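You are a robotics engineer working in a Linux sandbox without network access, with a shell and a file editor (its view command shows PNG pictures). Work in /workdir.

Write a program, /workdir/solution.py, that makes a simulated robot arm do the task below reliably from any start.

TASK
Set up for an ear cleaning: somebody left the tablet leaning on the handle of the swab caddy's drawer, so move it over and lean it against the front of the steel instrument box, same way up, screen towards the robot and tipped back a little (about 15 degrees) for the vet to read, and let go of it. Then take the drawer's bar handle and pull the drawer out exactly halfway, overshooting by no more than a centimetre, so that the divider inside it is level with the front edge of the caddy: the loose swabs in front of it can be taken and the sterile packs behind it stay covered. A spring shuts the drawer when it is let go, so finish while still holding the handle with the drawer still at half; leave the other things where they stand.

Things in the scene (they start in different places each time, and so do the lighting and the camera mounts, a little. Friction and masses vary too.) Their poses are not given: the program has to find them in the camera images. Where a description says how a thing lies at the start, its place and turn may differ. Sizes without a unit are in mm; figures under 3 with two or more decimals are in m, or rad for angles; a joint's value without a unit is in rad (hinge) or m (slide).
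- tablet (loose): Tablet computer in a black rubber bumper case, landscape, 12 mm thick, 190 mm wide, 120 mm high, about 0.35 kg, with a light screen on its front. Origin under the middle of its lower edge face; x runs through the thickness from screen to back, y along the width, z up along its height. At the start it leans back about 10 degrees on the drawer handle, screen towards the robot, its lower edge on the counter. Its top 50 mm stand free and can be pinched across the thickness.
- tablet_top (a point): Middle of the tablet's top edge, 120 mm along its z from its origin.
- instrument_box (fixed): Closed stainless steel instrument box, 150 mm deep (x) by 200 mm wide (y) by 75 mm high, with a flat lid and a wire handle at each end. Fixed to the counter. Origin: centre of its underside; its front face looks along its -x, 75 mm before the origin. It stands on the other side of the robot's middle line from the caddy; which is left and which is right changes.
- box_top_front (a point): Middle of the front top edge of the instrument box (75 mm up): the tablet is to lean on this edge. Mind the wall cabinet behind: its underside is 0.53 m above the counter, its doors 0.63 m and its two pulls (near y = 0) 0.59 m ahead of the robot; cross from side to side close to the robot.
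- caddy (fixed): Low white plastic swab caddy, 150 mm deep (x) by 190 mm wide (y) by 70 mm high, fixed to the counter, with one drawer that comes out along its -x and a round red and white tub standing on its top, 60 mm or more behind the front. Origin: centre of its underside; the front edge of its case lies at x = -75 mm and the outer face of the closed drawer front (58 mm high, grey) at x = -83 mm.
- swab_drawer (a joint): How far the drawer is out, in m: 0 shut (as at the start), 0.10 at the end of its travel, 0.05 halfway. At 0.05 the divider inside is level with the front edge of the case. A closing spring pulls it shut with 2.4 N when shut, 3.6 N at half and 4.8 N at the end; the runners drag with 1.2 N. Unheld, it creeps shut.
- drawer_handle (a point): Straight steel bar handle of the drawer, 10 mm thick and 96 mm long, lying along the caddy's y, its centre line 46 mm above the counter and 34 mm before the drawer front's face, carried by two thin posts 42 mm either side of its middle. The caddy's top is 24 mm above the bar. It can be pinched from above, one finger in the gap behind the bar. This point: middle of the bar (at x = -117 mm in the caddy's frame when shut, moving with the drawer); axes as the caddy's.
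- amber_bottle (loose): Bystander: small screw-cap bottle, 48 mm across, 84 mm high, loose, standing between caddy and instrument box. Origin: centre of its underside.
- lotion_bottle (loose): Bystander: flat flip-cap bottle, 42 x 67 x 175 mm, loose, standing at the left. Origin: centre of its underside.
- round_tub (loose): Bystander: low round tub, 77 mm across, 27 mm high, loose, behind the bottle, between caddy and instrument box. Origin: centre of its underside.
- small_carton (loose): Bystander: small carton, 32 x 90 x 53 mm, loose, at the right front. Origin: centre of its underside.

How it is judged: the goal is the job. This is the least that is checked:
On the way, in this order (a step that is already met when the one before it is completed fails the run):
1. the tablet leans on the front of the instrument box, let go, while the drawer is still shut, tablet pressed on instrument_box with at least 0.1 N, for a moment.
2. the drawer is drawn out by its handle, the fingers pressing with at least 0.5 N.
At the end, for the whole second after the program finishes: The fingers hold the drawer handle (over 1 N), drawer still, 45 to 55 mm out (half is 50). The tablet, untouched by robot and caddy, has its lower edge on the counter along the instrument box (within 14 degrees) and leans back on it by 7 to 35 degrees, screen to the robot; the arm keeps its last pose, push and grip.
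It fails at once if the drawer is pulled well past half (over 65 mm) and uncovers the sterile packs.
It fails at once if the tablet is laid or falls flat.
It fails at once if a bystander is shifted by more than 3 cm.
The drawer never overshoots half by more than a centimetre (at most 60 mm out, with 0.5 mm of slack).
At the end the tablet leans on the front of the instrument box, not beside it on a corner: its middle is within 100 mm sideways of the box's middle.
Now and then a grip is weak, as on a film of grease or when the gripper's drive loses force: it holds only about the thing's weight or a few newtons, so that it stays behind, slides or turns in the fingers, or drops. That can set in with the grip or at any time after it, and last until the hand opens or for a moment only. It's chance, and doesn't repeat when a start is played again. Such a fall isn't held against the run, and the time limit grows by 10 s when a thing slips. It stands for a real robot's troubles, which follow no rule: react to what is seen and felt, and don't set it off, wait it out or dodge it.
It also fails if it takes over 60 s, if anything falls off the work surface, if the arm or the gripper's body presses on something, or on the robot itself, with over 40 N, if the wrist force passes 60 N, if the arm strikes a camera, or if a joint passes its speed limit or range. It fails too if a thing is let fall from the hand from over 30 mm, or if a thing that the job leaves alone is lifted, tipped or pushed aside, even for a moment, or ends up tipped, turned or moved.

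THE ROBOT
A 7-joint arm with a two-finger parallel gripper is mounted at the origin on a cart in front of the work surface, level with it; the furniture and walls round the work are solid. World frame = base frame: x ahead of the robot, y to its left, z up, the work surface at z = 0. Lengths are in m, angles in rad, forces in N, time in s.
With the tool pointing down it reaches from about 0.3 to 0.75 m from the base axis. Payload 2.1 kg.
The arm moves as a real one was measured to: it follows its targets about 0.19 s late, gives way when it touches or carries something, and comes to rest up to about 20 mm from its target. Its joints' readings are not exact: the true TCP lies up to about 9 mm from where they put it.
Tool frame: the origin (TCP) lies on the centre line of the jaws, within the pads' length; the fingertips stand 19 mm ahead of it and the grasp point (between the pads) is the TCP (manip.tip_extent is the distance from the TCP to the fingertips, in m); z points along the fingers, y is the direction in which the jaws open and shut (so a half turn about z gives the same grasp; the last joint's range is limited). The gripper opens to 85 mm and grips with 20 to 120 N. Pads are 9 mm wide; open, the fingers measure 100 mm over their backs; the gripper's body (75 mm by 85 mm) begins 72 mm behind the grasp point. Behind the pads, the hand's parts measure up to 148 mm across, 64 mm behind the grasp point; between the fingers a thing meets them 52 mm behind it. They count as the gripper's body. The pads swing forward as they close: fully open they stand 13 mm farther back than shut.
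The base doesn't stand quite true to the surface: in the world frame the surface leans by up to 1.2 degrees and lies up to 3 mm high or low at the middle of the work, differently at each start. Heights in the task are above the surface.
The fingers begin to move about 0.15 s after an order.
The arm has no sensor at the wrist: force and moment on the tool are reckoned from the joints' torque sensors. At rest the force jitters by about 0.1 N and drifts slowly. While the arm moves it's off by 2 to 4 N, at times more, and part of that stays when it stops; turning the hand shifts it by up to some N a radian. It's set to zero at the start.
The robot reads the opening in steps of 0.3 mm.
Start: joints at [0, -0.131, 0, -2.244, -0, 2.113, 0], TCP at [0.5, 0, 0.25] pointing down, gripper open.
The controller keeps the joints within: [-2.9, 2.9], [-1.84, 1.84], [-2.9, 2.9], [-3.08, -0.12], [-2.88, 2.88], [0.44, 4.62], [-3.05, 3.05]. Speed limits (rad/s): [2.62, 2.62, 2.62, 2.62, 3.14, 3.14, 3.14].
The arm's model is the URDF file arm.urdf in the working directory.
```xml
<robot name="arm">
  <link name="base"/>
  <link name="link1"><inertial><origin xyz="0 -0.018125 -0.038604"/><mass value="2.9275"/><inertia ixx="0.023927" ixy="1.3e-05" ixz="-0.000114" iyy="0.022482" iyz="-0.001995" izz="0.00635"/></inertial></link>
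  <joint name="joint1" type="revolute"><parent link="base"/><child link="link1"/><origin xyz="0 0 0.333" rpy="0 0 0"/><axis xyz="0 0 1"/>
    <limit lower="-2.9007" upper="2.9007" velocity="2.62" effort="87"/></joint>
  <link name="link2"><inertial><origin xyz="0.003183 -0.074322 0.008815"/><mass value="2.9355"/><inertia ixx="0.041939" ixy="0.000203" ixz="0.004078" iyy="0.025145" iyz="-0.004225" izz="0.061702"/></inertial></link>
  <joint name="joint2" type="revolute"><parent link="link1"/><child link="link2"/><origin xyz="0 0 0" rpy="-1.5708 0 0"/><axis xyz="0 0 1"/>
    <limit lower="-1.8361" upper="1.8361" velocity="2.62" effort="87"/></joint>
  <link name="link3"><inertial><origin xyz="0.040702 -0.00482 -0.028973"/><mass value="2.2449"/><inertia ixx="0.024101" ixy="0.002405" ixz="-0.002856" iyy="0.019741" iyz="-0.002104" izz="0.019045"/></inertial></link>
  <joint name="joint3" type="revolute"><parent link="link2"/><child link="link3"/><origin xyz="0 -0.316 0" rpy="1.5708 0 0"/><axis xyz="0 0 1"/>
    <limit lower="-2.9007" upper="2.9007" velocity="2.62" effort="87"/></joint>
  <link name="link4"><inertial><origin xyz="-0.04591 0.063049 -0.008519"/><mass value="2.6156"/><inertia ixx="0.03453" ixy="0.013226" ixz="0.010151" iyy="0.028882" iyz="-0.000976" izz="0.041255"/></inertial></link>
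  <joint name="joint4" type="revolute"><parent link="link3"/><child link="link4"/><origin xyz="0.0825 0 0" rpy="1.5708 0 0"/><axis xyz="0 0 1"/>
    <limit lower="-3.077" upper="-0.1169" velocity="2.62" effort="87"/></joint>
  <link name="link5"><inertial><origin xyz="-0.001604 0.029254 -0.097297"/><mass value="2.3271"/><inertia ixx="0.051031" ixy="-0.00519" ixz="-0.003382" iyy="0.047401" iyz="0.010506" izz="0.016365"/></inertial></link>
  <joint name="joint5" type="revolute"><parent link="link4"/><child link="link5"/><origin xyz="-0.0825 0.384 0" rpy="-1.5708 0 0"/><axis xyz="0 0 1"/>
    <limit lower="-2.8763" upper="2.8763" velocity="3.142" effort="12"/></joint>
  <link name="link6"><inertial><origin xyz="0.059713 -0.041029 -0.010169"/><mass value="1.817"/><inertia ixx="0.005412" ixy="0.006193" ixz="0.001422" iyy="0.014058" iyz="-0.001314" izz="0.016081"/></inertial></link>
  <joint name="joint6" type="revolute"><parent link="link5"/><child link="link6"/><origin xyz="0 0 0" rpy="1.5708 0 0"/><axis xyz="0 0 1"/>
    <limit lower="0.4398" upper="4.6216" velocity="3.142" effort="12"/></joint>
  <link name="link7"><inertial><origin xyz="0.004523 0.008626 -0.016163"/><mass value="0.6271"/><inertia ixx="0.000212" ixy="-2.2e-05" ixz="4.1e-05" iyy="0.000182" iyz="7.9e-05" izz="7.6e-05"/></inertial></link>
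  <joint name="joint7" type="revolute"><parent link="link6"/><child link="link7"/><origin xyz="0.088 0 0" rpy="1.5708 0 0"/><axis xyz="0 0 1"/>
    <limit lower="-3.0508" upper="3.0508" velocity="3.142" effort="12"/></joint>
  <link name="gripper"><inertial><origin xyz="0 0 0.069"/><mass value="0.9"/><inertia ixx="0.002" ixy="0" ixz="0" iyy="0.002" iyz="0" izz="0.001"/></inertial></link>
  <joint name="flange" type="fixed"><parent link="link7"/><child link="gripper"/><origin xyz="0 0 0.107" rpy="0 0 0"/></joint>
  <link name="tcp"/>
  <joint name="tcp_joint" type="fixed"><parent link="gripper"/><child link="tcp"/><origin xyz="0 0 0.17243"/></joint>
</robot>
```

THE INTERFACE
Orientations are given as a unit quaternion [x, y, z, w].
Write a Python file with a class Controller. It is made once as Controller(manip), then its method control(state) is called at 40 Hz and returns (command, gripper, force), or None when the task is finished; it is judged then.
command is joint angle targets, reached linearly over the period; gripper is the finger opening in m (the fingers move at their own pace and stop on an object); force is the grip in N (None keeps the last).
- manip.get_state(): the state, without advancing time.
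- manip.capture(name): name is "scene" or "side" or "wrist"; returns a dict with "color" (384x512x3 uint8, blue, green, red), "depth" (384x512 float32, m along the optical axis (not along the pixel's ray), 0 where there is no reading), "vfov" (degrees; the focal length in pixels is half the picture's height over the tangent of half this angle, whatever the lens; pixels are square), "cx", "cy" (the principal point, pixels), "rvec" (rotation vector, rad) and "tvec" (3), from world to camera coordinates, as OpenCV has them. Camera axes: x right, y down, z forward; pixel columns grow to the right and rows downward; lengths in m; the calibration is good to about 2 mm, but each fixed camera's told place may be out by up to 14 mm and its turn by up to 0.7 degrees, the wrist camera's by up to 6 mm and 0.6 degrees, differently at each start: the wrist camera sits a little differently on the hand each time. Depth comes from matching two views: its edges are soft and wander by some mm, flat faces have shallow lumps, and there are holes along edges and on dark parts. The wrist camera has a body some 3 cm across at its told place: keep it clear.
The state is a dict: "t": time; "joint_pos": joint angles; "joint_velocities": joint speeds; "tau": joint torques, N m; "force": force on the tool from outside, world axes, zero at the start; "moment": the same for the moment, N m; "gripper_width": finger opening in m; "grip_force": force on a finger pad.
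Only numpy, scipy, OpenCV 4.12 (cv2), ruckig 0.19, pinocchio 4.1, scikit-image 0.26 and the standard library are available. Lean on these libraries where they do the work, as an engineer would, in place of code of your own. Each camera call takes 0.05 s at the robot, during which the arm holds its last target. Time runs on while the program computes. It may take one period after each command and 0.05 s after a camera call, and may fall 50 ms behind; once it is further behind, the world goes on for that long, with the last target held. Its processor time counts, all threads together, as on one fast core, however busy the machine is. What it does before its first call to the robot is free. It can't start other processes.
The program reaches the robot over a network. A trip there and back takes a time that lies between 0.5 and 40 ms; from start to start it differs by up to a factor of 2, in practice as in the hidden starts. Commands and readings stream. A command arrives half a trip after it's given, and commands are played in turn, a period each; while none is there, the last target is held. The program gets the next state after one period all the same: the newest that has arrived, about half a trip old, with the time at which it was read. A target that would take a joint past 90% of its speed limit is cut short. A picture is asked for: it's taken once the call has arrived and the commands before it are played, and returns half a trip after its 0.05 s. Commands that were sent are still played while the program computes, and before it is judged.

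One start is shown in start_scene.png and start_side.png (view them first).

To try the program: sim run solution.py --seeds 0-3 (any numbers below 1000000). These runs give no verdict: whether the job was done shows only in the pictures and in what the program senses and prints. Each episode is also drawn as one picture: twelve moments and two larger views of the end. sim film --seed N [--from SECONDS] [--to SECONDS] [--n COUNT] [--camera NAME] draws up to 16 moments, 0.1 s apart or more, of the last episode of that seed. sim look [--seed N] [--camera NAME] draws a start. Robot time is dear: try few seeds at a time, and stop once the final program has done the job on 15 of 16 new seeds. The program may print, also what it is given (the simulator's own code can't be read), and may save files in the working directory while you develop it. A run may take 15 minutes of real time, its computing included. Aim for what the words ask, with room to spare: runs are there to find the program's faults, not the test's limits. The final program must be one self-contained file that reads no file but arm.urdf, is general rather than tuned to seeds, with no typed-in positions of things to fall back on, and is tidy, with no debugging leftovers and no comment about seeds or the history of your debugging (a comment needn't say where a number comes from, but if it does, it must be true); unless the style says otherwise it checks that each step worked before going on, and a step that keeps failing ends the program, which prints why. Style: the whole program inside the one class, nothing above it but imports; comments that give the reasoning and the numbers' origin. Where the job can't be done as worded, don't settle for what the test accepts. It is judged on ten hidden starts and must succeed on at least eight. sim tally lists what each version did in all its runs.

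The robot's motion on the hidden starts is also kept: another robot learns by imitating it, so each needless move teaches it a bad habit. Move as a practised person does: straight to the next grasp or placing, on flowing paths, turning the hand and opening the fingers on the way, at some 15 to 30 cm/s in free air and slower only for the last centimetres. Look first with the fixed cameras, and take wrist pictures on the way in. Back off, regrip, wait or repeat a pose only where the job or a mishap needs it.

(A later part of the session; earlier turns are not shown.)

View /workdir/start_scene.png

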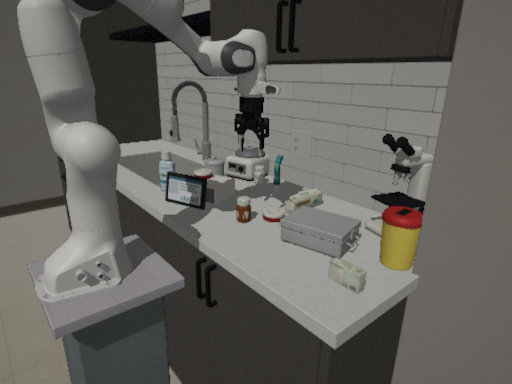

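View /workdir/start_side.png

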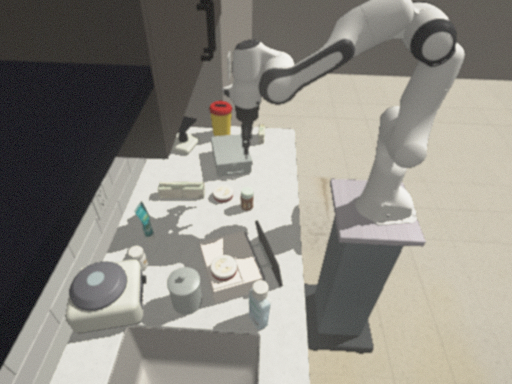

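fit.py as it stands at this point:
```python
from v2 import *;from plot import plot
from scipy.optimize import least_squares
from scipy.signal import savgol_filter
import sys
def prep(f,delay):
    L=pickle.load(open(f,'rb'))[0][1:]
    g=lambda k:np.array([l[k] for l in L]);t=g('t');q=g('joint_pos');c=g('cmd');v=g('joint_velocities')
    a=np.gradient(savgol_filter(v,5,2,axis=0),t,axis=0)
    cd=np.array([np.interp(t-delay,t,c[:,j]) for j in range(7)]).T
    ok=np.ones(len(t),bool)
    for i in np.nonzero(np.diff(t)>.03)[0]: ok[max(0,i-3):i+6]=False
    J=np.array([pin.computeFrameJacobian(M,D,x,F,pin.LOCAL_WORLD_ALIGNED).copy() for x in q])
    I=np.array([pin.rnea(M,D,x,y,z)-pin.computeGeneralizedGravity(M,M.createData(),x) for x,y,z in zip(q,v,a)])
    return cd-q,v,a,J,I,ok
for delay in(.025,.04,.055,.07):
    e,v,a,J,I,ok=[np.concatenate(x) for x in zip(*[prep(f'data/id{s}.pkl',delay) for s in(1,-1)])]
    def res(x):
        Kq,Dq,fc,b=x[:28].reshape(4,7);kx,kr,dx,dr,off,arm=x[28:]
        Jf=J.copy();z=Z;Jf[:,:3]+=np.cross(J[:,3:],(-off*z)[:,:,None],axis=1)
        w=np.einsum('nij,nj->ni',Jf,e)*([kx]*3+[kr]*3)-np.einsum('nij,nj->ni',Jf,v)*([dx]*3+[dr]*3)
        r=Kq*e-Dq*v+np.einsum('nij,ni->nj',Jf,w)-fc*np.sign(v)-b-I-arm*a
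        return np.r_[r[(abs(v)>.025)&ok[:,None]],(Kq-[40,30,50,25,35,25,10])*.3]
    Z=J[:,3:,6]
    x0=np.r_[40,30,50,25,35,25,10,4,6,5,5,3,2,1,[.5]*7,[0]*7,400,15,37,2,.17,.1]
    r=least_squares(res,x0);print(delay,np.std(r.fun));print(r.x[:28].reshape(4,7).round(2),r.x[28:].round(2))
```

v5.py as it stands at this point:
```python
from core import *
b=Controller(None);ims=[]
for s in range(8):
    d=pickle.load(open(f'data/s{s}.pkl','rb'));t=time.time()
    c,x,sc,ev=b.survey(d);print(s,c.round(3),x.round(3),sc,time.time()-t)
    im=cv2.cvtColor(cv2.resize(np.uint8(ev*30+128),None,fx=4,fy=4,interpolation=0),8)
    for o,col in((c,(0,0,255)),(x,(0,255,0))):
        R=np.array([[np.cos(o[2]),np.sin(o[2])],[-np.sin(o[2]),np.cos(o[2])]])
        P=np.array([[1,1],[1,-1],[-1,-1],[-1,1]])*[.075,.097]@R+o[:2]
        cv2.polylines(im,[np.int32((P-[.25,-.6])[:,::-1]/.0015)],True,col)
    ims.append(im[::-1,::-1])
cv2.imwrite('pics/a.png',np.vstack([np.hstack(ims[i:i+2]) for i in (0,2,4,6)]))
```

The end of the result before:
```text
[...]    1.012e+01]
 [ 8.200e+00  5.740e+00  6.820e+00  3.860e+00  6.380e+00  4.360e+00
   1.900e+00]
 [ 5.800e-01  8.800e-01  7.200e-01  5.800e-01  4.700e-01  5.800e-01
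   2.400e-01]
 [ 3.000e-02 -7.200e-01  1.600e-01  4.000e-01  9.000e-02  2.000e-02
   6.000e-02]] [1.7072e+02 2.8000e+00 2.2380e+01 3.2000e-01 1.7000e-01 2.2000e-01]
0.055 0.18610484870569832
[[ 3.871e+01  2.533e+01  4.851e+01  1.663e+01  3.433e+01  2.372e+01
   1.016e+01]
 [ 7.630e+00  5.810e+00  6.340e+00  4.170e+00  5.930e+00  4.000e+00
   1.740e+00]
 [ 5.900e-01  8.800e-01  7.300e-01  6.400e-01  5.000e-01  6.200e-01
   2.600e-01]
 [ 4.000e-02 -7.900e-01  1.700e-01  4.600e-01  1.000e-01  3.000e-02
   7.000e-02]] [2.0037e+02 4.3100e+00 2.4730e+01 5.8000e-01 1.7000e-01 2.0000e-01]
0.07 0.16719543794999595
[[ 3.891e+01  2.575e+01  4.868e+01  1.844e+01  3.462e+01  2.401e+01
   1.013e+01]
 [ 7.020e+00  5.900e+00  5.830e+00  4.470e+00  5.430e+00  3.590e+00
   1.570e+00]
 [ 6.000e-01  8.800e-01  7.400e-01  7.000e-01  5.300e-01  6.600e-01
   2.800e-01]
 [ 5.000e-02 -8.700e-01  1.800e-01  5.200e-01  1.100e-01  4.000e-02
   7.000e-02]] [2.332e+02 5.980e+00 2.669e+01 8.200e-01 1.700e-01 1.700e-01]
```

```bash
cd /workdir; sed -i 's/for delay in(.025,.04,.055,.07)/np.set_printoptions(suppress=True,linewidth=150)\nfor delay in(.09,.105,.12,.135,.15)/' fit.py; python3 fit.py
```

```text
0.09 0.1462688212211439
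[[39.07 26.37 48.79 20.84 34.84 24.32  9.96]
 [ 6.19  6.04  5.08  4.81  4.73  2.98  1.32]
 [ 0.61  0.88  0.74  0.78  0.57  0.71  0.31]
 [ 0.06 -0.97  0.2   0.61  0.12  0.05  0.08]] [280.1    8.23  28.26   1.08   0.17   0.13]
0.105 0.13860410541308918
[[39.09 26.95 48.78 22.5  34.92 24.54  9.72]
 [ 5.56  6.16  4.44  4.99  4.17  2.51  1.13]
 [ 0.62  0.88  0.73  0.83  0.6   0.75  0.32]
 [ 0.08 -1.04  0.21  0.67  0.13  0.06  0.09]] [315.64   9.8   28.3    1.2    0.17   0.08]
0.12 0.14251781808228495
[[39.   27.72 48.71 23.85 34.93 24.76  9.44]
 [ 4.93  6.3   3.73  5.05  3.6   2.04  0.94]
 [ 0.62  0.88  0.72  0.87  0.63  0.79  0.34]
 [ 0.09 -1.1   0.22  0.72  0.14  0.07  0.09]] [347.28  11.12  26.9    1.24   0.17   0.03]
0.135 0.15825447953568003
[[38.81 28.67 48.58 24.76 34.9  24.95  9.21]
 [ 4.33  6.42  2.98  4.98  3.03  1.61  0.77]
 [ 0.61  0.87  0.71  0.89  0.64  0.81  0.35]
 [ 0.1  -1.15  0.23  0.76  0.14  0.07  0.09]] [372.03  12.18  23.94   1.2    0.17  -0.03]
0.15 0.18494926035112777
[[38.47 29.67 48.4  25.15 34.86 25.11  9.13]
 [ 3.75  6.52  2.18  4.77  2.47  1.23  0.62]
 [ 0.59  0.85  0.7   0.89  0.66  0.83  0.36]
 [ 0.1  -1.17  0.24  0.77  0.15  0.07  0.09]] [388.45  13.02  19.61   1.11   0.17  -0.09]
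```

```bash
cd /workdir; cat > solution.py <<'E'
import cv2
import numpy as np
import pinocchio as pin
from scipy.interpolate import BPoly
from scipy.spatial.transform import Rotation
from scipy.stats import siegelslopes


class Controller:
    """Moves the tablet from the drawer handle to the instrument box, then holds the drawer at half.

    The job is a generator, run(), which control() advances by one period at a time.
    All geometry is in the counter frame: the base frame, levelled on the counter.
    A pose is [x, y, z, yaw, lean]: yaw turns the x axis (a thing's front-to-back direction)
    about the vertical, and lean tips the z axis backwards. The hand uses the same five numbers,
    with its jaws along that x and its fingers pointing down that z.
    """

    class Failure(Exception):
        """A step could not be done; the message says why."""

    # Sizes and forces from the task description.
    TABLET_THICK, TABLET_WIDE, TABLET_HIGH = 0.012, 0.190, 0.120
    TABLET_WEIGHT = 0.35 * 9.81
    START_LEAN, FINAL_LEAN = np.radians(10), np.radians(15)
    HALF_DEEP = 0.075                       # caddy and box alike
    CADDY_HIGH, BOX_HIGH = 0.070, 0.075
    BAR_X, BAR_Z, BAR_THICK, BAR_LONG = -0.117, 0.046, 0.010, 0.096
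    HALF_OUT = 0.050
    PULL_SHUT, PULL_RATE = 2.4 + 1.2, 24.0  # spring plus runner drag (N); spring rate (N/m)
    PAD_WIDE, PAD_SWING = 0.009, 0.013

    # At 15 degrees 42 mm of the tablet stand above the box's edge. With 33 mm of them between the
    # fingers, the rear fingertip still clears the lid by 5 mm when it opens.
    PINCH_DEPTH = 0.033
    # Less than half the pinch depth: a tablet that slips lands on its edge, still in the fingers.
    CARRY_HEIGHT = 0.015
    # Set down 1.5 degrees short of the final lean, the tablet is 2 mm off the box's edge, so it is
    # not jammed against it and settles on it when let go.
    SET_DOWN_LEAN = np.radians(13.5)
    # The tips go 10 mm below the bar's centre, which keeps the thick upper part of the rear finger
    # out of the narrow gap behind the bar.
    HOOK_DEPTH = 0.010
    # Openings: roomy to come down on the tablet; narrow to leave it and to fit the 29 mm gap
    # behind the bar; and so narrow that a free-standing tablet stays propped up by the fingers.
    OPEN_WIDE, OPEN_NARROW, OPEN_PROP = 0.044, 0.028, 0.022
    TABLET_SQUEEZE, BAR_SQUEEZE = 60.0, 40.0
    TRIES = 4

    # Model of the arm's servo, rounded from a fit to logged free-air moves: springs and dampers
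    # at the joints and at the flange, dry friction, a steady torque offset and a dead time.
    JOINT_STIFFNESS = np.array([40, 28, 50, 24, 35, 25, 10.0])
    JOINT_DAMPING = np.array([5.2, 6.2, 4.0, 5.0, 3.8, 2.2, 1.0])
    FLANGE_STIFFNESS = np.repeat([340.0, 11.0], 3)
    FLANGE_DAMPING = np.repeat([27.0, 1.2], 3)
    FRICTION = np.array([0.62, 0.88, 0.72, 0.85, 0.6, 0.77, 0.33])
    TORQUE_OFFSET = np.array([0.1, -1.1, 0.2, 0.7, 0.1, 0.05, 0.1])
    DEAD_TIME = 0.125
    GAIN_P, GAIN_I = 0.4, 3.0               # low enough to be well damped with that dead time
    PERIOD = 0.025

    def __init__(self, manip):
        self.manip = manip
        self.model = pin.buildModelFromUrdf("arm.urdf")
        self.data = self.model.createData()
        self.tcp_id = self.model.getFrameId("tcp")
        self.flange_id = self.model.getFrameId("gripper")
        self.level = pin.SE3.Identity()     # base frame -> counter frame
        self.clock = 0.0
        self.moves = []                     # overlapping moves, each a function time -> offset
        self.end_time = 0.0                 # when the last of them is over
        self.history = []                   # recent (time, planned joints, planned joint speeds)
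        self.trim = np.zeros(7)             # integral of the joint error
        self.trimming = True
        self.load = np.zeros(3)             # force the hand is expected to exert
        self.borne = np.zeros(3)            # the same, faded in and out
        self.opening, self.squeeze = 0.085, self.TABLET_SQUEEZE
        self.job = self.run()

    def control(self, state):
        self.state = state
        self.clock = max(self.clock + self.PERIOD, state["t"])
        try:
            next(self.job)
        except StopIteration:
            return None
        except self.Failure as why:
            print(f"Stopped: {why}")
            return None
        return self.servo(), self.opening, self.squeeze

    # ------------------------------------------------------------------ the job

    def run(self):
        self.survey()
        yield from self.reach_tablet()
        for _ in range(self.TRIES + 1):
            if (yield from self.pinch_tablet()) and (yield from self.carry_tablet()):
                break
            yield from self.reseat_fingers()
        else:
            raise self.Failure("the tablet keeps slipping in the fingers")
        yield from self.leave_tablet()
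        yield from self.reach_bar()
        yield from self.pull_drawer()

    def reach_tablet(self):
        """Swing over the tablet and down around its top edge, aiming by two pictures on the way."""
        # The tablet rests on the bar, which puts the middle of its top edge about above the bar.
        top = self.shifted(self.caddy, x=self.BAR_X, z=self.TABLET_HIGH)
        top[4] = self.START_LEAN
        rise = self.PINCH_DEPTH + 0.025
        self.opening = self.OPEN_WIDE
        self.move([self.shifted(self.pinch_pose(top), z=rise)], speed=0.25)
        yield from self.until(self.end_time - 0.5)
        top = yield from self.insist(self.find_tablet, top, "the tablet")
        self.move([self.shifted(self.pinch_pose(top), z=rise)], time=0.5)
        yield from self.until(self.end_time - 0.3)
        self.move([self.pinch_pose(top)], time=0.85)
        yield from self.until(self.clock + 0.2)
        top = yield from self.insist(self.find_tablet, top, "the tablet")
        self.move([self.pinch_pose(top)], time=0.4)
        self.note_obstacles(top)
        yield from self.until(self.end_time - 0.15)

    def pinch_pose(self, top):
        return self.shifted(top, z=self.manip.tip_extent - self.PINCH_DEPTH)

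    def pinch_tablet(self):
        """Close on the tablet; true if the pads press firmly on something of its thickness."""
        self.held_at = np.array([0.0, self.PINCH_DEPTH - self.manip.tip_extent])
        return (yield from self.close(self.TABLET_THICK, self.TABLET_SQUEEZE))

    def carry_tablet(self):
        """Carry the tablet low round the obstacles and set it down. False if it slips on the way."""
        lift = np.array([0, 0, self.CARRY_HEIGHT, 0, 0])
        start = self.goal()
        route = self.plan_route(start + lift, self.set_down_pose() + lift)
        self.load = np.array([0, 0, self.TABLET_WEIGHT])
        self.move([start + lift], time=0.45)
        yield from self.until(self.clock + 0.2)
        self.move(route, speed=0.2)
        arrival = self.end_time
        # The grip is looked at once the tablet is up, and again on the way in to the box.
        if not (yield from self.watch_grip(self.clock + 0.4)):
            return False
        if not (yield from self.watch_grip(arrival - 0.75)):
            return False
        box = self.find_front(self.view, self.box, self.BOX_HIGH)
        if box is not None:
            self.box = box
            self.move([self.set_down_pose() + lift], time=0.6)
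        if not (yield from self.watch_grip(arrival - 0.25)):
            return False
        self.box = yield from self.insist(
            lambda view, guess: self.find_front(view, guess, self.BOX_HIGH),
            self.box, "the box's front edge", self.view)

        # Aim 2 mm into the counter, which the soft arm turns into a light press, and hand the
        # weight over to the counter at the end.
        place = self.set_down_pose()
        self.move([place - [0, 0, 0.002, 0, 0]], time=0.7)
        yield from self.until(self.end_time - 0.15)
        self.load = np.zeros(3)
        deadline = self.end_time + 1.0
        while self.hand().translation[2] > place[2] + 0.002 and self.clock < deadline:
            yield
        if self.hand().translation[2] > place[2] + 0.006:
            raise self.Failure("the tablet does not come down to the counter in front of the box")
        self.trimming = False
        return True

    def set_down_pose(self):
        """The hand's pose with the held tablet's rear lower edge at its place before the box."""
        foot = self.shifted(self.box, x=-self.HALF_DEEP - self.BOX_HIGH * np.tan(self.FINAL_LEAN))
        foot[4] = self.SET_DOWN_LEAN
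        return self.shifted(foot, x=-self.TABLET_THICK / 2, y=-self.held_at[0],
                            z=self.TABLET_HIGH - self.held_at[1])

    def watch_grip(self, end):
        """Go on until `end`, then check by a picture that the tablet has not slipped.

        The force reading is too rough in motion to prove a slip, so a sudden lightening only
        calls for an earlier picture.
        """
        usual, next_look = self.state["force"][2], self.clock
        while True:
            lighter = self.state["force"][2] - usual
            usual += 0.05 * lighter
            last = self.clock >= end
            doubt = lighter > 0.6 * self.TABLET_WEIGHT or not self.grips(self.TABLET_THICK)
            if last or (doubt and self.clock >= next_look):
                held = self.find_held((yield from self.look()))
                if held is None:
                    return False
                side, up, turn = held
                sunk = self.PINCH_DEPTH - self.manip.tip_extent - up
                # Half the carrying height, lost at the middle or at a corner, counts as a slip.
                if sunk + abs(turn) * self.TABLET_WIDE / 2 > self.CARRY_HEIGHT / 2:
                    return False
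                self.held_at = np.array([side, up])
                if last:
                    return True
                next_look = self.clock + 0.15
            yield

    def reseat_fingers(self):
        """After a slip: stop, stand the tablet on the counter between loosened fingers, and slide
        them back to the middle of its top edge."""
        print("The grip on the tablet is not sound: taking it again.")
        self.halt()
        self.load = np.zeros(3)
        yield from self.until(self.end_time + self.DEAD_TIME)
        held = self.find_held((yield from self.look()))
        if held is None:
            raise self.Failure("the tablet is no longer between the fingers")
        pose = self.goal()
        low = pose.copy()
        low[2] = self.floor_at(pose) + (self.TABLET_HIGH - held[1]) * np.cos(pose[4])
        if low[2] < pose[2] - 0.003:
            self.move([low], time=0.4)
            yield from self.until(self.end_time)
        self.opening = self.OPEN_PROP
        yield from self.until(self.clock + 0.45)
        held = self.find_held((yield from self.look()))
        if held is None:
            raise self.Failure("the tablet is no longer between the fingers")
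        top = self.goal()
        top[:3] = self.hand().translation
        self.move([self.pinch_pose(self.shifted(top, y=held[0], z=held[1]))], speed=0.1)
        yield from self.until(self.end_time - 0.1)

    def floor_at(self, pose):
        """The counter's height near a pose, between what was measured at the caddy and the box."""
        share = (pose[1] - self.caddy[1]) / (self.box[1] - self.caddy[1])
        return np.interp(share, [0, 1], [self.caddy[2], self.box[2]])

    def leave_tablet(self):
        """Let go, draw the fingers off along the tablet and check that it leans on the box."""
        self.opening = self.OPEN_NARROW
        deadline = self.clock + 1.5
        while self.state["gripper_width"] < self.TABLET_THICK + 0.003:
            if self.clock > deadline:
                raise self.Failure("the fingers do not open")
            yield
        self.trimming = True
        self.move([self.shifted(self.goal(), z=self.PINCH_DEPTH + 0.02)], time=0.6)
        yield from self.until(self.end_time - 0.2)
        guess = self.shifted(self.box, x=-self.HALF_DEEP + 0.005, z=self.TABLET_HIGH)
        guess[4] = self.FINAL_LEAN
        top = yield from self.insist(self.find_tablet, guess, "the tablet at the box")
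        # Leaning on the edge by 10 to 30 degrees, the top's middle is 2 to 12 mm behind it;
        # standing free in front of the box, it would be before it.
        behind = self.local(top[:3], self.box)[0] + self.HALF_DEEP
        if not -0.002 < behind < 0.015:
            raise self.Failure("the tablet does not lean on the box's edge")

    def hook_pose(self, out):
        """The hand's pose on the bar with the drawer `out` m open."""
        return self.shifted(self.caddy, x=self.BAR_X - out,
                            z=self.BAR_Z - self.HOOK_DEPTH + self.manip.tip_extent)

    def reach_bar(self):
        """Cross to the caddy and come down astride the bar, aiming by two pictures on the way."""
        def find_caddy(view, guess):
            return self.find_front(view, guess, self.CADDY_HIGH)

        # The hand stays at its height, above the tablet's top and the bottle and below the wall
        # cabinet, and bows towards the robot; it sinks only in front of the caddy.
        start, rise = self.goal(), 0.055
        above = self.shifted(self.hook_pose(0), z=rise)
        via = np.linspace(start, above, 4)[1:3]
        via[:, 0] -= 0.03
        via[:, 2] = start[2]
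        via[:, 4] = 0.0
        self.move([*via, above], speed=0.28)
        yield from self.until(self.end_time - 0.5)
        self.caddy = yield from self.insist(find_caddy, self.caddy, "the caddy's front edge")
        self.move([self.shifted(self.hook_pose(0), z=rise)], time=0.5)
        yield from self.until(self.end_time - 0.3)
        self.move([self.hook_pose(0)], time=0.9)
        yield from self.until(self.clock + 0.2)
        self.caddy = yield from self.insist(find_caddy, self.caddy, "the caddy's front edge")
        self.move([self.hook_pose(0)], time=0.4)
        yield from self.until(self.end_time - 0.1)

    def pull_drawer(self):
        """Pull to half by the joint readings, then measure the drawer with the wrist camera."""
        out = 0.0
        for _ in range(self.TRIES + 1):
            if not self.grips(self.BAR_THICK):
                yield from self.pinch_bar()
            pose = self.goal()
            self.move([self.shifted(pose, x=out - self.HALF_OUT)],
                      time=0.5 + 14 * abs(self.HALF_OUT - out))
            while self.clock < self.end_time:
                planned = self.BAR_X - self.local(self.planned(self.clock)[:3], self.caddy)[0]
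                pull = self.PULL_SHUT + self.PULL_RATE * np.clip(planned, 0, self.HALF_OUT)
                self.load = -pull * self.axes(self.caddy)[:, 0]
                yield
            yield from self.settle()
            out = yield from self.insist(self.find_drawer, self.caddy, "the drawer's handle")
            # Half of the 5 mm tolerance is kept for the error of that measurement.
            if abs(out - self.HALF_OUT) < 0.0025 and self.grips(self.BAR_THICK):
                print(f"Done: the tablet leans on the box; the drawer is {out * 1000:.0f} mm out.")
                return
            self.trimming = True
        raise self.Failure(f"the drawer cannot be held at half ({out * 1000:.0f} mm out)")

    def pinch_bar(self):
        """Close on the bar. After a poor grip the fingers open only so far that the rear one keeps
        the drawer hooked."""
        for _ in range(self.TRIES):
            if self.opening == 0.0:
                print("The grip on the handle is not sound: taking it again.")
                self.opening = self.OPEN_PROP
                yield from self.until(self.clock + 0.35)
            if (yield from self.close(self.BAR_THICK, self.BAR_SQUEEZE)):
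                return
        raise self.Failure("the fingers get no firm hold of the drawer's handle")

    def close(self, thickness, squeeze):
        self.opening, self.squeeze = 0.0, squeeze
        deadline = self.clock + 1.0
        while not self.grips(thickness) and self.clock < deadline:
            yield
        return self.grips(thickness)

    def grips(self, thickness):
        return (abs(self.state["gripper_width"] - thickness) < 0.004
                and self.state["grip_force"] > 0.4 * self.squeeze)

    def settle(self):
        """Let the servo finish, freeze it, and wait until the hand has stopped creeping."""
        yield from self.until(self.end_time + self.DEAD_TIME)
        self.trimming = False
        for _ in range(10):
            before = self.hand().translation
            yield from self.until(self.clock + 0.12)
            if np.linalg.norm(self.hand().translation - before) < 0.0003:
                return

    def insist(self, find, guess, what, view=None):
        """Run a finder on wrist pictures until it answers."""
        for _ in range(self.TRIES):
            found = find(view or (yield from self.look()), guess)
            if found is not None:
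                return found
            view = None
            yield from self.until(self.clock + 0.1)
        raise self.Failure(f"the wrist camera cannot find {what}")

    # ------------------------------------------------------------------ seeing

    def survey(self):
        """From the start pose: calibrate the wrist camera, level the frame on the counter, and
        find the caddy and the box to about a centimetre."""
        shots = [self.manip.capture(name) for name in ("scene", "side", "wrist")]
        hand = self.hand()
        self.mount = hand.inverse() * self.camera_pose(shots[2])
        self.mount_error = self.finger_offset(self.transform(self.mount, self.points(shots[2])))

        # Each camera's heights are taken from the counter as that camera sees it.
        clouds = [self.transform(self.camera_pose(shot), self.points(shot, np.inf))
                  for shot in shots[:2]]
        clouds.append(self.wrist_view(shots[2])[0])
        levels = [self.fit_counter(cloud) for cloud in clouds]
        clouds = [self.transform(level, cloud) for level, cloud in zip(levels, clouds)]
        self.level, self.first_cloud = levels[2], clouds[2]
        self.caddy, self.box = self.find_fixtures(clouds, weights=(1, 1, 2))

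        # Of the two ways to turn the jaws onto the tablet, take the one with the wrist camera
        # towards the middle: it is the shorter turn, and keeps the camera off the tall bottle.
        self.side = np.sign(self.caddy[1])
        self.origin = np.r_[self.hand().translation, -self.side * np.pi / 2, 0.0]
        self.clock = self.start_time = self.manip.get_state()["t"]
        self.history = [(self.clock - self.PERIOD,
                         self.solve_ik(self.origin, self.state["joint_pos"]), np.zeros(7))]

    @staticmethod
    def camera_pose(shot):
        rotation = cv2.Rodrigues(np.asarray(shot["rvec"], float))[0]
        return pin.SE3(rotation, np.asarray(shot["tvec"], float).ravel()).inverse()

    @staticmethod
    def points(shot, max_step=0.006):
        """A picture's points in its camera's frame, without those smeared across a depth edge."""
        depth, kernel = shot["depth"], np.ones((3, 3), np.uint8)
        step = cv2.morphologyEx(depth, cv2.MORPH_GRADIENT, kernel)
        row, col = np.nonzero((depth > 0) & (step < max_step))
        focal = depth.shape[0] / 2 / np.tan(np.radians(shot["vfov"]) / 2)
        z = depth[row, col]
        return np.c_[(col - shot["cx"]) * z / focal, (row - shot["cy"]) * z / focal, z]

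    def finger_offset(self, cloud):
        """Where the open fingertips appear in the tool frame, less where they are: the error of
        the wrist camera's told place."""
        half, corners = self.state["gripper_width"] / 2, []
        near = cloud[(abs(cloud[:, 0]) < 0.02) & (abs(cloud[:, 2] + 0.005) < 0.025)]
        for sign in (1, -1):
            finger = near[abs(sign * near[:, 1] - half - 0.004) < 0.014]
            if len(finger) < 50:
                raise self.Failure("the wrist camera does not see the fingers")
            tip = np.percentile(finger[:, 2], 99)
            pad = finger[finger[:, 2] > tip - 0.014]
            corners.append([np.percentile(pad[:, 0], 15),
                            sign * np.percentile(sign * pad[:, 1], 15), tip])
        # The edge filter takes about 4 mm off the tips, which are seen at a grazing angle.
        tip = self.manip.tip_extent - self.PAD_SWING - 0.004
        return np.mean(corners, axis=0) - [-self.PAD_WIDE / 2, 0.0, tip]

    def look(self):
        """Take a wrist picture. The target stands still meanwhile, so the last one before it is
        moved on by half that pause, which lets the arm glide through it."""
        self.clock += 0.03
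        yield
        self.view = self.wrist_view(self.manip.capture("wrist"))
        self.clock = max(self.clock, self.manip.get_state()["t"])
        return self.view

    def wrist_view(self, shot):
        """The points of a wrist picture without the hand itself, in the counter frame and in the
        tool frame."""
        cloud = self.transform(self.mount, self.points(shot)) - self.mount_error
        x, z = cloud[:, 0], cloud[:, 2]
        cloud = cloud[(z > 0.028) | ((x < -0.016) & (z > -0.035))]
        hand = self.level * self.camera_pose(shot) * self.mount.inverse()
        return self.transform(hand, cloud), cloud

    def fit_counter(self, cloud):
        """The transform that makes the counter, as seen in this cloud, the plane z = 0."""
        x, y, z = cloud[::5].T
        near = (abs(z) < 0.04) & (x > 0.33) & (x < 0.75) & (abs(y) < 0.45)
        if near.sum() < 200:
            raise self.Failure("a camera does not see the counter")
        terms, z = np.c_[x, y, np.ones_like(x)][near], z[near]
        keep = np.ones(len(z), bool)
        for tolerance in (0.02, 0.01, 0.005, 0.004):
            plane = np.linalg.lstsq(terms[keep], z[keep], rcond=None)[0]
            keep = abs(terms @ plane - z) < tolerance
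        tilt = Rotation.from_rotvec([-plane[1], plane[0], 0]).as_matrix()
        return pin.SE3(tilt, np.array([0, 0, -plane[2]]))

    def find_fixtures(self, clouds, weights):
        """Match outlines of the box, and of the caddy with the tablet before it, to a top view."""
        cell, corner, shape = 0.006, np.array([0.25, -0.51]), (84, 170)

        def seen(cloud, height, tolerance):
            index = ((cloud[abs(cloud[:, 2] - height) < tolerance, :2] - corner) // cell).astype(int)
            index = index[((index >= 0) & (index < shape)).all(axis=1)]
            grid = np.zeros(shape, np.float32)
            grid[index[:, 0], index[:, 1]] = 1
            return grid

        lids, tall = np.zeros((2, *shape), np.float32)
        for cloud, weight in zip(clouds, weights):
            lid = seen(cloud, (self.CADDY_HIGH + self.BOX_HIGH) / 2, 0.01)
            lids += weight * (lid - seen(cloud, 0.0, 0.01) * (1 - lid))
            tall += weight * seen(cloud, self.TABLET_HIGH - 0.012, 0.016)

        def match(grid, template):
            return cv2.filter2D(grid, -1, template.astype(np.float32),
                                borderType=cv2.BORDER_CONSTANT)

        dx, dy = cell * np.mgrid[-27:28, -27:28]
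        yaws = np.radians(np.arange(-57, 58, 3))
        scores = []
        for yaw in yaws:
            x, y = dx * np.cos(yaw) + dy * np.sin(yaw), dy * np.cos(yaw) - dx * np.sin(yaw)
            outside = np.maximum(abs(x) - self.HALF_DEEP, abs(y) - 0.0975)
            case = match(lids, 2.0 * (outside < 0) - (outside < 0.018))
            tablet = match(tall, (abs(x - self.BAR_X) < 0.02) & (abs(y) < self.TABLET_WIDE / 2))
            scores.append([case + 2 * tablet, case])
        scores = np.array(scores)

        def best(kind, left):
            half = shape[1] // 2
            part = scores[:, kind, :, half:] if left else scores[:, kind, :, :half]
            turn, row, col = np.unravel_index(part.argmax(), part.shape)
            centre = corner + cell * (np.array([row, col + half * left]) + 0.5)
            return part.max(), np.r_[centre, 0.0, yaws[turn], 0.0]

        # They stand on opposite sides of the middle line; take the likelier way round.
        caddy, box = max(((best(0, left), best(1, not left)) for left in (True, False)),
                         key=lambda pair: pair[0][0] + pair[1][0])
        # A lid covers 800 cells: ask for at least that much evidence from all cameras together.
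        if min(caddy[0], box[0]) < 800:
            raise self.Failure("the cameras do not show the caddy and the instrument box")
        return caddy[1], box[1]

    @staticmethod
    def slices(cloud):
        """The points in 5 mm slices along y, without the nearly empty ones."""
        cloud = cloud[np.argsort(cloud[:, 1])]
        cuts = np.nonzero(np.diff(cloud[:, 1] // 0.005))[0] + 1
        return [part for part in np.split(cloud, cuts) if len(part) >= 12]

    def fit_ridge(self, cloud):
        """Fit the crest of a narrow thing that lies along y.

        Returns its x and z at y = 0, their slopes along y, and the y of its end nearest the
        robot's middle line; None if too little of it is seen.
        """
        crest = []
        for part in self.slices(cloud):
            part = part[part[:, 2] > np.percentile(part[:, 2], 90) - 0.003]
            crest.append([np.percentile(part[:, 0], [3, 97]).mean(), part[:, 1].mean(),
                          np.median(part[:, 2])])
        if len(crest) < 4:
            return None
        x, y, z = np.transpose(crest)
        (x_slope, x0), (z_slope, z0) = siegelslopes(x, y), siegelslopes(z, y)
        x, y, z = cloud.T
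        on = (abs(x - x0 - x_slope * y) < 0.008) & (abs(z - z0 - z_slope * y) < 0.004)
        if on.sum() < 50:
            return None
        return x0, z0, x_slope, z_slope, self.side * np.percentile(self.side * y[on], 0.3)

    def find_tablet(self, view, guess):
        """The pose of the middle of the tablet's top edge, near a guess."""
        cloud = self.local(view[0], guess)
        x, y, z = cloud.T
        inward = -self.side * y
        ridge = self.fit_ridge(
            cloud[(abs(x) < 0.035) & (inward > -0.06) & (inward < 0.14) & (abs(z) < 0.014)])
        if ridge is None:
            return None
        x0, z0, x_slope, z_slope, end = ridge
        middle = end + self.side * self.TABLET_WIDE / 2
        top = self.shifted(guess, x0 + x_slope * middle, middle, z0 + z_slope * middle)
        top[3] -= np.arctan(x_slope)
        return top

    def find_held(self, view):
        """The tablet between the fingers: how far the middle of its top edge is to the left of
        and above the TCP, and how it is turned in its own plane. None if it is not there."""
        cloud = view[1] @ self.hand_axes().T
        x, _, z = cloud.T
        ridge = self.fit_ridge(cloud[(abs(x) < 0.014) & (z > -0.035)])
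        if ridge is None:
            return None
        _, z0, _, z_slope, end = ridge
        return end + self.side * self.TABLET_WIDE / 2, z0, z_slope

    def find_front(self, view, guess, height):
        """Refine the pose of the box or the caddy from the front edge of its flat top."""
        world, tool = view
        # A held tablet lies in the plane of the jaws and must not be taken for the edge.
        held = self.grips(self.TABLET_THICK) and self.squeeze == self.TABLET_SQUEEZE
        cloud = self.local(world[abs(tool[:, 1]) > 0.009] if held else world, guess)
        x, y, z = cloud.T
        near = (abs(x + self.HALF_DEEP) < 0.035) & (abs(y) < 0.08) & (abs(z - height) < 0.012)
        inside = near & (x > 0.015 - self.HALF_DEEP)
        if inside.sum() < 200:
            return None
        top = np.median(z[inside])
        edge = [(np.partition(part[:, 0], 2)[2], part[:, 1].mean())
                for part in self.slices(cloud[near & (abs(z - top) < 0.0025)])]
        if len(edge) < 8:
            return None
        x, y = np.transpose(edge)
        slope, x0 = siegelslopes(x, y)
        if np.median(abs(x - x0 - slope * y)) > 0.0015 or abs(slope) > 0.2:
            return None
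        # The edge filter takes about 1 mm off the top's outline.
        pose = self.shifted(guess, x=x0 - 0.001, z=top - height)
        pose[3] -= np.arctan(slope)
        return self.shifted(pose, x=self.HALF_DEEP)

    def find_drawer(self, view, guess):
        """How far the drawer is out, from the bar and the case's edge in one and the same picture,
        so that no calibration enters."""
        caddy = self.find_front(view, guess, self.CADDY_HIGH)
        if caddy is None:
            return None
        cloud = self.local(view[0], caddy)
        x, y, z = cloud.T
        # Only the stretch between the finger and the nearer post is bare bar.
        hand = self.local(self.hand().translation, caddy)
        bar = cloud[(abs(x - hand[0]) < 0.018) & (abs(y) < self.BAR_LONG / 2)
                    & (z > self.BAR_Z + 0.002) & (z < self.BAR_Z + 0.009)]
        if len(bar) < 40:
            return None
        return self.BAR_X - np.median(bar[:, 0])

    def note_obstacles(self, top):
        """Keep, thinned to 6 mm, what the wrist camera has seen standing in the tablet's way."""
        self.caddy[2] = top[2] - self.TABLET_HIGH * np.cos(top[4]) - 0.001
        cloud = np.vstack([self.first_cloud[::3], self.view[0][::5]])
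        cloud = cloud[(cloud[:, 2] > 0.015) & (cloud[:, 2] < 0.15)]
        x, y, _ = self.local(cloud, top).T
        cloud = cloud[(abs(x) > 0.022) | (abs(y) > self.TABLET_WIDE / 2 + 0.015)]
        cells, counts = np.unique(np.round(cloud / 0.006).astype(int), axis=0, return_counts=True)
        # The bar hides behind the tablet, touching its back.
        bar = [self.shifted(top, (self.TABLET_THICK + self.BAR_THICK) / 2, y,
                            self.BAR_Z - self.TABLET_HIGH)[:3] for y in np.linspace(-0.06, 0.06, 9)]
        self.obstacles = np.vstack([cells[counts > 1] * 0.006, bar])

    # ------------------------------------------------------------------ moving

    def plan_route(self, start, end):
        """The shortest of a family of curves, bowed out to the front at both ends, on which the
        tablet keeps 25 mm from everything; less is allowed where it leaves and arrives."""
        obstacles = self.obstacles[self.obstacles[:, 0] < max(start[0], end[0]) + 0.07]
        share, bows, options = np.linspace(0, 1, 25)[1:-1], (0.02, 0.045, 0.07, 0.1, 0.13), []
        scale = min(1.0, np.linalg.norm((end - start)[:2]) / 0.2)
        for out in bows:
            for back in bows:
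                via = np.array([start + 0.2 * (end - start), end - 0.2 * (end - start)])
                via[0, :2] -= scale * out * self.axes(start)[:2, 0]
                via[1, :2] -= scale * back * self.axes(end)[:2, 0]
                poses = self.curve([start, *via, end])(share)
                length = np.linalg.norm(np.diff(poses[:, :2], axis=0), axis=1).sum()
                options.append((length, poses, [*via, end]))
        shortfalls = []
        options.sort(key=lambda option: option[0])
        for _, poses, route in options:
            shortfall = 0.0
            for pose in poses:
                x, y, _ = self.local(obstacles, pose).T
                gap = np.hypot(np.maximum(abs(x) - self.TABLET_THICK / 2, 0),
                               np.maximum(abs(y) - self.TABLET_WIDE / 2, 0)).min(initial=1.0)
                to_end = min(np.linalg.norm((pose - other)[:2]) for other in (start, end))
                shortfall = max(shortfall, min(0.025, 0.3 * to_end) - gap)
            if shortfall <= 0:
                return route
            shortfalls.append(shortfall)
        if min(shortfalls) > 0.015:
            raise self.Failure("there is no clear way for the tablet to the box")
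        return options[int(np.argmin(shortfalls))][2]

    @staticmethod
    def curve(poses):
        """The Bezier curve with these control poses, over 0..1."""
        return BPoly(np.array(poses)[:, None, :], [0, 1])

    def move(self, poses, speed=None, time=None):
        """Add a move from the present goal along a Bezier curve to the last of `poses`.

        It starts now and is added on top of the moves still running, so corners are rounded and
        corrections blend in. It takes `time`, or cruises at `speed` between smooth ramps.
        """
        start = self.goal()
        path = self.curve([start, *poses])(np.linspace(0, 1, 400)) - start
        # A radian of turn counts as 0.15 m of travel.
        steps = np.linalg.norm(np.diff(path, axis=0) * [1, 1, 1, 0.15, 0.15], axis=1)
        along = np.r_[0, np.cumsum(steps + 1e-12)]
        if time is None:
            ramp = float(np.clip(along[-1] / speed, 0.25, 0.7))
            time = ramp + max(along[-1] / speed, ramp)
        else:
            ramp = time / 2
        began = self.clock

        def travelled(t):   # the integral of a speed that rises from 0 to 1 as a smoothstep
            u = min(max(t / ramp, 0.0), 1.0)
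            return ramp * (u ** 3 - u ** 4 / 2) + max(t - ramp, 0.0)

        def offset(t):
            t = min(t - began, time)
            share = (travelled(t) - travelled(t - time + ramp)) / (time - ramp)
            return np.array([np.interp(share * along[-1], along, column) for column in path.T])

        self.moves.append(offset)
        self.end_time = max(self.end_time, began + time)

    def halt(self, time=0.2):
        """Drop all moves and brake evenly from the present speed."""
        began, pose = self.clock, self.planned(self.clock)
        velocity = (pose - self.planned(began - self.PERIOD)) / self.PERIOD

        def offset(t):
            t = min(t - began, time)
            return velocity * (t - t * t / (2 * time))

        self.origin, self.moves, self.end_time = pose, [offset], began + time

    def planned(self, t):
        return self.origin + sum(offset(t) for offset in self.moves)

    def goal(self):
        return self.planned(np.inf)

    def until(self, t):
        while self.clock < t:
            yield

    def servo(self):
        """Joint targets that make the soft, sticky arm follow the plan one dead time later."""
        then, q_then, v_then = self.history[-1]
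        step = self.clock - then
        q = self.solve_ik(self.planned(self.clock), q_then)
        v = (q - q_then) / step
        self.history = self.history[-20:] + [(self.clock, q, v)]

        # Feed forward: stretch the servo's springs by just the torque that the move will take.
        flange, tcp = self.jacobian(q, self.flange_id), self.jacobian(q, self.tcp_id)
        self.borne += 0.3 * (self.load - self.borne)
        torque = (pin.crba(self.model, self.data, q) @ (v - v_then) / step
                  + self.JOINT_DAMPING * v + flange.T @ (self.FLANGE_DAMPING * (flange @ v))
                  + self.FRICTION * np.tanh(v / 0.025) + tcp[:3].T @ self.borne
                  + self.TORQUE_OFFSET * min(1.0, (self.clock - self.start_time) / 0.3))
        stiffness = np.diag(self.JOINT_STIFFNESS) + flange.T * self.FLANGE_STIFFNESS @ flange

        # Feed back what is left, unless the hand is meant to be resting on something.
        if self.trimming:
            times, joints, _ = map(np.array, zip(*self.history))
            due = [np.interp(self.state["t"] - self.DEAD_TIME, times, row) for row in joints.T]
            self.error = due - self.state["joint_pos"]
            self.trim = np.clip(self.trim + self.GAIN_I * self.PERIOD * self.error, -0.06, 0.06)
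        return q + np.linalg.solve(stiffness, torque) + self.trim + self.GAIN_P * self.error

    # ------------------------------------------------------------------ geometry

    def hand(self):
        """The TCP's frame according to the joint readings."""
        pin.framesForwardKinematics(self.model, self.data, self.state["joint_pos"])
        return self.level * self.data.oMf[self.tcp_id]

    def hand_axes(self):
        """The tool's axes in those of the hand's pose."""
        return np.array([[0, self.side, 0], [self.side, 0, 0], [0, 0, -1.0]])

    def jacobian(self, q, frame):
        return pin.computeFrameJacobian(self.model, self.data, q, frame, pin.LOCAL_WORLD_ALIGNED)

    def solve_ik(self, pose, q):
        """Newton steps from nearby joints. Joint 3 stays put, which keeps the elbow up."""
        goal = self.level.inverse() * pin.SE3(self.axes(pose) @ self.hand_axes(), pose[:3].copy())
        q, free = q.copy(), [0, 1, 3, 4, 5, 6]
        for _ in range(3):
            jacobian = self.jacobian(q, self.tcp_id)
            now = pin.updateFramePlacement(self.model, self.data, self.tcp_id)
            miss = np.r_[goal.translation - now.translation,
                         pin.log3(goal.rotation @ now.rotation.T)]
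            q[free] += np.linalg.solve(jacobian[:, free], miss)
        if (q < self.model.lowerPositionLimit).any() or (q > self.model.upperPositionLimit).any():
            raise self.Failure("a pose is out of the arm's range")
        return q

    @staticmethod
    def axes(pose):
        return pin.rpy.rpyToMatrix(0.0, pose[4], pose[3])

    def shifted(self, pose, x=0.0, y=0.0, z=0.0):
        """A pose moved along its own axes."""
        return np.r_[pose[:3] + self.axes(pose) @ [x, y, z], pose[3:]]

    def local(self, points, pose):
        """Points in a pose's own axes."""
        return (points - pose[:3]) @ self.axes(pose)

    @staticmethod
    def transform(frame, points):
        return points @ frame.rotation.T + frame.translation
E
cat > off1.py <<'E'
import pickle,time,numpy as np
from solution import Controller
np.set_printoptions(suppress=True,linewidth=150,precision=4)
class Man:
    tip_extent=.019
    def __init__(s,d):s.d=d
    def capture(s,n):return s.d[n]
    def get_state(s):return s.d['state']
for s in range(8):
    d=pickle.load(open(f'data/s{s}.pkl','rb'));c=Controller(Man(d));c.state=d['state'];t=time.process_time();c.survey()
    print(s,c.caddy,c.box,c.mount_error*1000,round(time.process_time()-t,2))
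    g=c.shifted(c.caddy,x=c.BAR_X,z=.12);g[4]=c.START_LEAN
    c.view=v=c.wrist_view(d['wrist']);top=c.find_tablet(v,g)
    print('   tablet',None if top is None else (c.local(top[:3],g)*1000,np.degrees(top[3]-g[3])))
    if top is not None:
        t=time.process_time();c.note_obstacles(top);t1=time.process_time();c.held_at=np.array([0,.014]);up=np.array([0,0,.015,0,0])
        try:
            r=c.plan_route(c.pinch_pose(top)+up,c.set_down_pose()+up);P=c.curve([c.pinch_pose(top),*r])(np.linspace(0,1,30));print('   route minx',P[:,0].min(),P[0,:2],P[-1,:2],t1-t,time.process_time()-t1)
        except c.Failure as e:print(e)
    if s in(1,2):
        L,pics=pickle.load(open(f'data/id{int(c.side)}.pkl','rb'))
        for i,p in enumerate(pics[2:]):
            t=time.process_time();v=c.wrist_view(p[1])
            if i<5: print('     ',i,c.find_tablet(v,g),c.find_front(v,c.caddy,.07),round(time.process_time()-t,3))
            if i==0 or i>=5: print('     box',i,c.find_front(v,c.box,.075))
E
OMP_NUM_THREADS=1 OPENBLAS_NUM_THREADS=1 python3 off1.py
```

```text
0 [ 0.475   0.237   0.     -0.3142  0.    ] [ 0.517  -0.105   0.      0.1047  0.    ] [ 2.924  -2.3793 -2.0217] 0.21
   tablet (array([30.1874, 18.7529,  7.1308]), np.float64(-10.371781265997935))
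   route minx 0.3283541939772125 [0.3968 0.2826] [ 0.4412 -0.113 ] 0.019407922999999938 0.024214012999999923
1 [ 0.529  -0.189   0.      0.6283  0.    ] [0.493 0.195 0.    0.    0.   ] [ 2.3542  3.1604 -0.8955] 0.2
   tablet (array([  5.8876, -11.6342,  -0.8107]), np.float64(-1.6759796258727764))
   route minx 0.34170057570459705 [ 0.4438 -0.2652] [0.4168 0.195 ] 0.018271484999999865 0.022794068000000056
      0 [ 0.4458 -0.2639  0.1182  0.5991  0.1745] [ 0.5296 -0.1905  0.      0.6075  0.    ] 0.028
     box 0 [ 0.5015  0.1902 -0.     -0.0637  0.    ]
      1 [ 0.4443 -0.2651  0.1185  0.6028  0.1745] [ 0.5289 -0.1913 -0.0006  0.6043  0.    ] 0.024
      2 [ 0.443  -0.2671  0.1175  0.6062  0.1745] [ 0.5245 -0.1941 -0.0022  0.6083  0.    ] 0.02
      3 [ 0.4431 -0.2682  0.117   0.6037  0.1745] [ 0.5243 -0.1938 -0.0026  0.614   0.    ] 0.02
      4 [ 0.443  -0.2686  0.1169  0.6049  0.1745] [ 0.5238 -0.1938 -0.0028  0.6178  0.    ] 0.02
     box 5 [ 0.4979  0.1909  0.0023 -0.0545  0.    ]
     box 6 [ 0.4986  0.1908  0.0027 -0.0556  0.    ]
     box 7 [ 0.4987  0.1916  0.0026 -0.0452  0.    ]
2 [ 0.547   0.189   0.     -0.3142  0.    ] [ 0.559  -0.183   0.     -0.2618  0.    ] [ 4.3456 -1.5791  0.6237] 0.2
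   tablet (array([12.0076,  1.0565,  1.1107]), np.float64(-0.77012799367888))
   route minx 0.37256976946912557 [0.4452 0.2232] [ 0.4854 -0.1633] 0.017260218999999966 0.021124643999999915
      0 [ 0.4475  0.2224  0.119  -0.3276  0.1745] [ 0.5533  0.1852  0.0001 -0.3367  0.    ] 0.03
     box 0 [ 0.5619 -0.1852  0.0001 -0.2807  0.    ]
      1 [ 0.4456  0.2238  0.12   -0.3342  0.1745] None 0.025
      2 [ 0.4447  0.2263  0.1205 -0.3327  0.1745] [ 0.5478  0.1841  0.0012 -0.3733  0.    ] 0.019
      3 [ 0.4448  0.227   0.1204 -0.3316  0.1745] [ 0.5469  0.1852  0.0013 -0.3626  0.    ] 0.022
      4 [ 0.4441  0.226   0.1206 -0.3337  0.1745] [ 0.546   0.1871  0.0015 -0.3427  0.    ] 0.021
     box 5 [ 0.5603 -0.1849 -0.0001 -0.2823  0.    ]
     box 6 [ 0.5616 -0.1854 -0.0007 -0.284   0.    ]
     box 7 [ 0.5612 -0.1853 -0.0009 -0.2833  0.    ]
3 [ 0.553 -0.267  0.     0.     0.   ] [ 0.559   0.255   0.     -0.2618  0.    ] [-0.3624 -0.6717 -2.6479] 0.18
   tablet (array([ 9.6274, -7.7205,  0.5105]), np.float64(3.186904392084949))
   route minx 0.4104257803484281 [ 0.4431 -0.2749] [0.4854 0.2747] 0.015029716999999998 0.009747877000000127
4 [ 0.589   0.171   0.     -0.2094  0.    ] [ 0.589  -0.177   0.     -0.1571  0.    ] [-0.8887 -0.2343  4.0122] 0.18
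   tablet (array([10.9287, 18.036 ,  0.9453]), np.float64(0.2065268315584199))
   route minx 0.4171184289258476 [0.4866 0.2112] [ 0.5138 -0.1651] 0.012249829000000378 0.021857475000000015
5 [ 0.523  -0.195   0.      0.1571  0.    ] [ 0.553   0.243   0.     -0.3142  0.    ] [-4.1133 -2.1927  2.8562] 0.18
   tablet (array([9.9403, 7.5106, 0.6796]), np.float64(-0.9487826173085918))
   route minx 0.38050666708398323 [ 0.4136 -0.2047] [0.4805 0.2665] 0.01621883100000021 0.011780399000000052
6 [0.511 0.291 0.    0.    0.   ] [ 0.481  -0.183   0.     -0.1047  0.    ] [-0.0097 -2.372  -3.8345] 0.19
   tablet (array([3.1548, 8.7209, 5.1825]), np.float64(8.534618559068296))
   route minx 0.376711097096303 [0.3956 0.2994] [ 0.4052 -0.175 ] 0.02757693700000008 0.013394433999999844
7 [ 0.505  -0.267   0.     -0.6283  0.    ] [0.517  0.207  0.     0.2094 0.    ] [ 0.0478  0.8855 -2.2047] 0.36
   tablet (array([14.1357, -3.5331,  1.1491]), np.float64(0.3542998896983345))
   route minx 0.4048594541139903 [ 0.4177 -0.208 ] [0.4425 0.1912] 0.022263766999999657 0.004143644000000002
```

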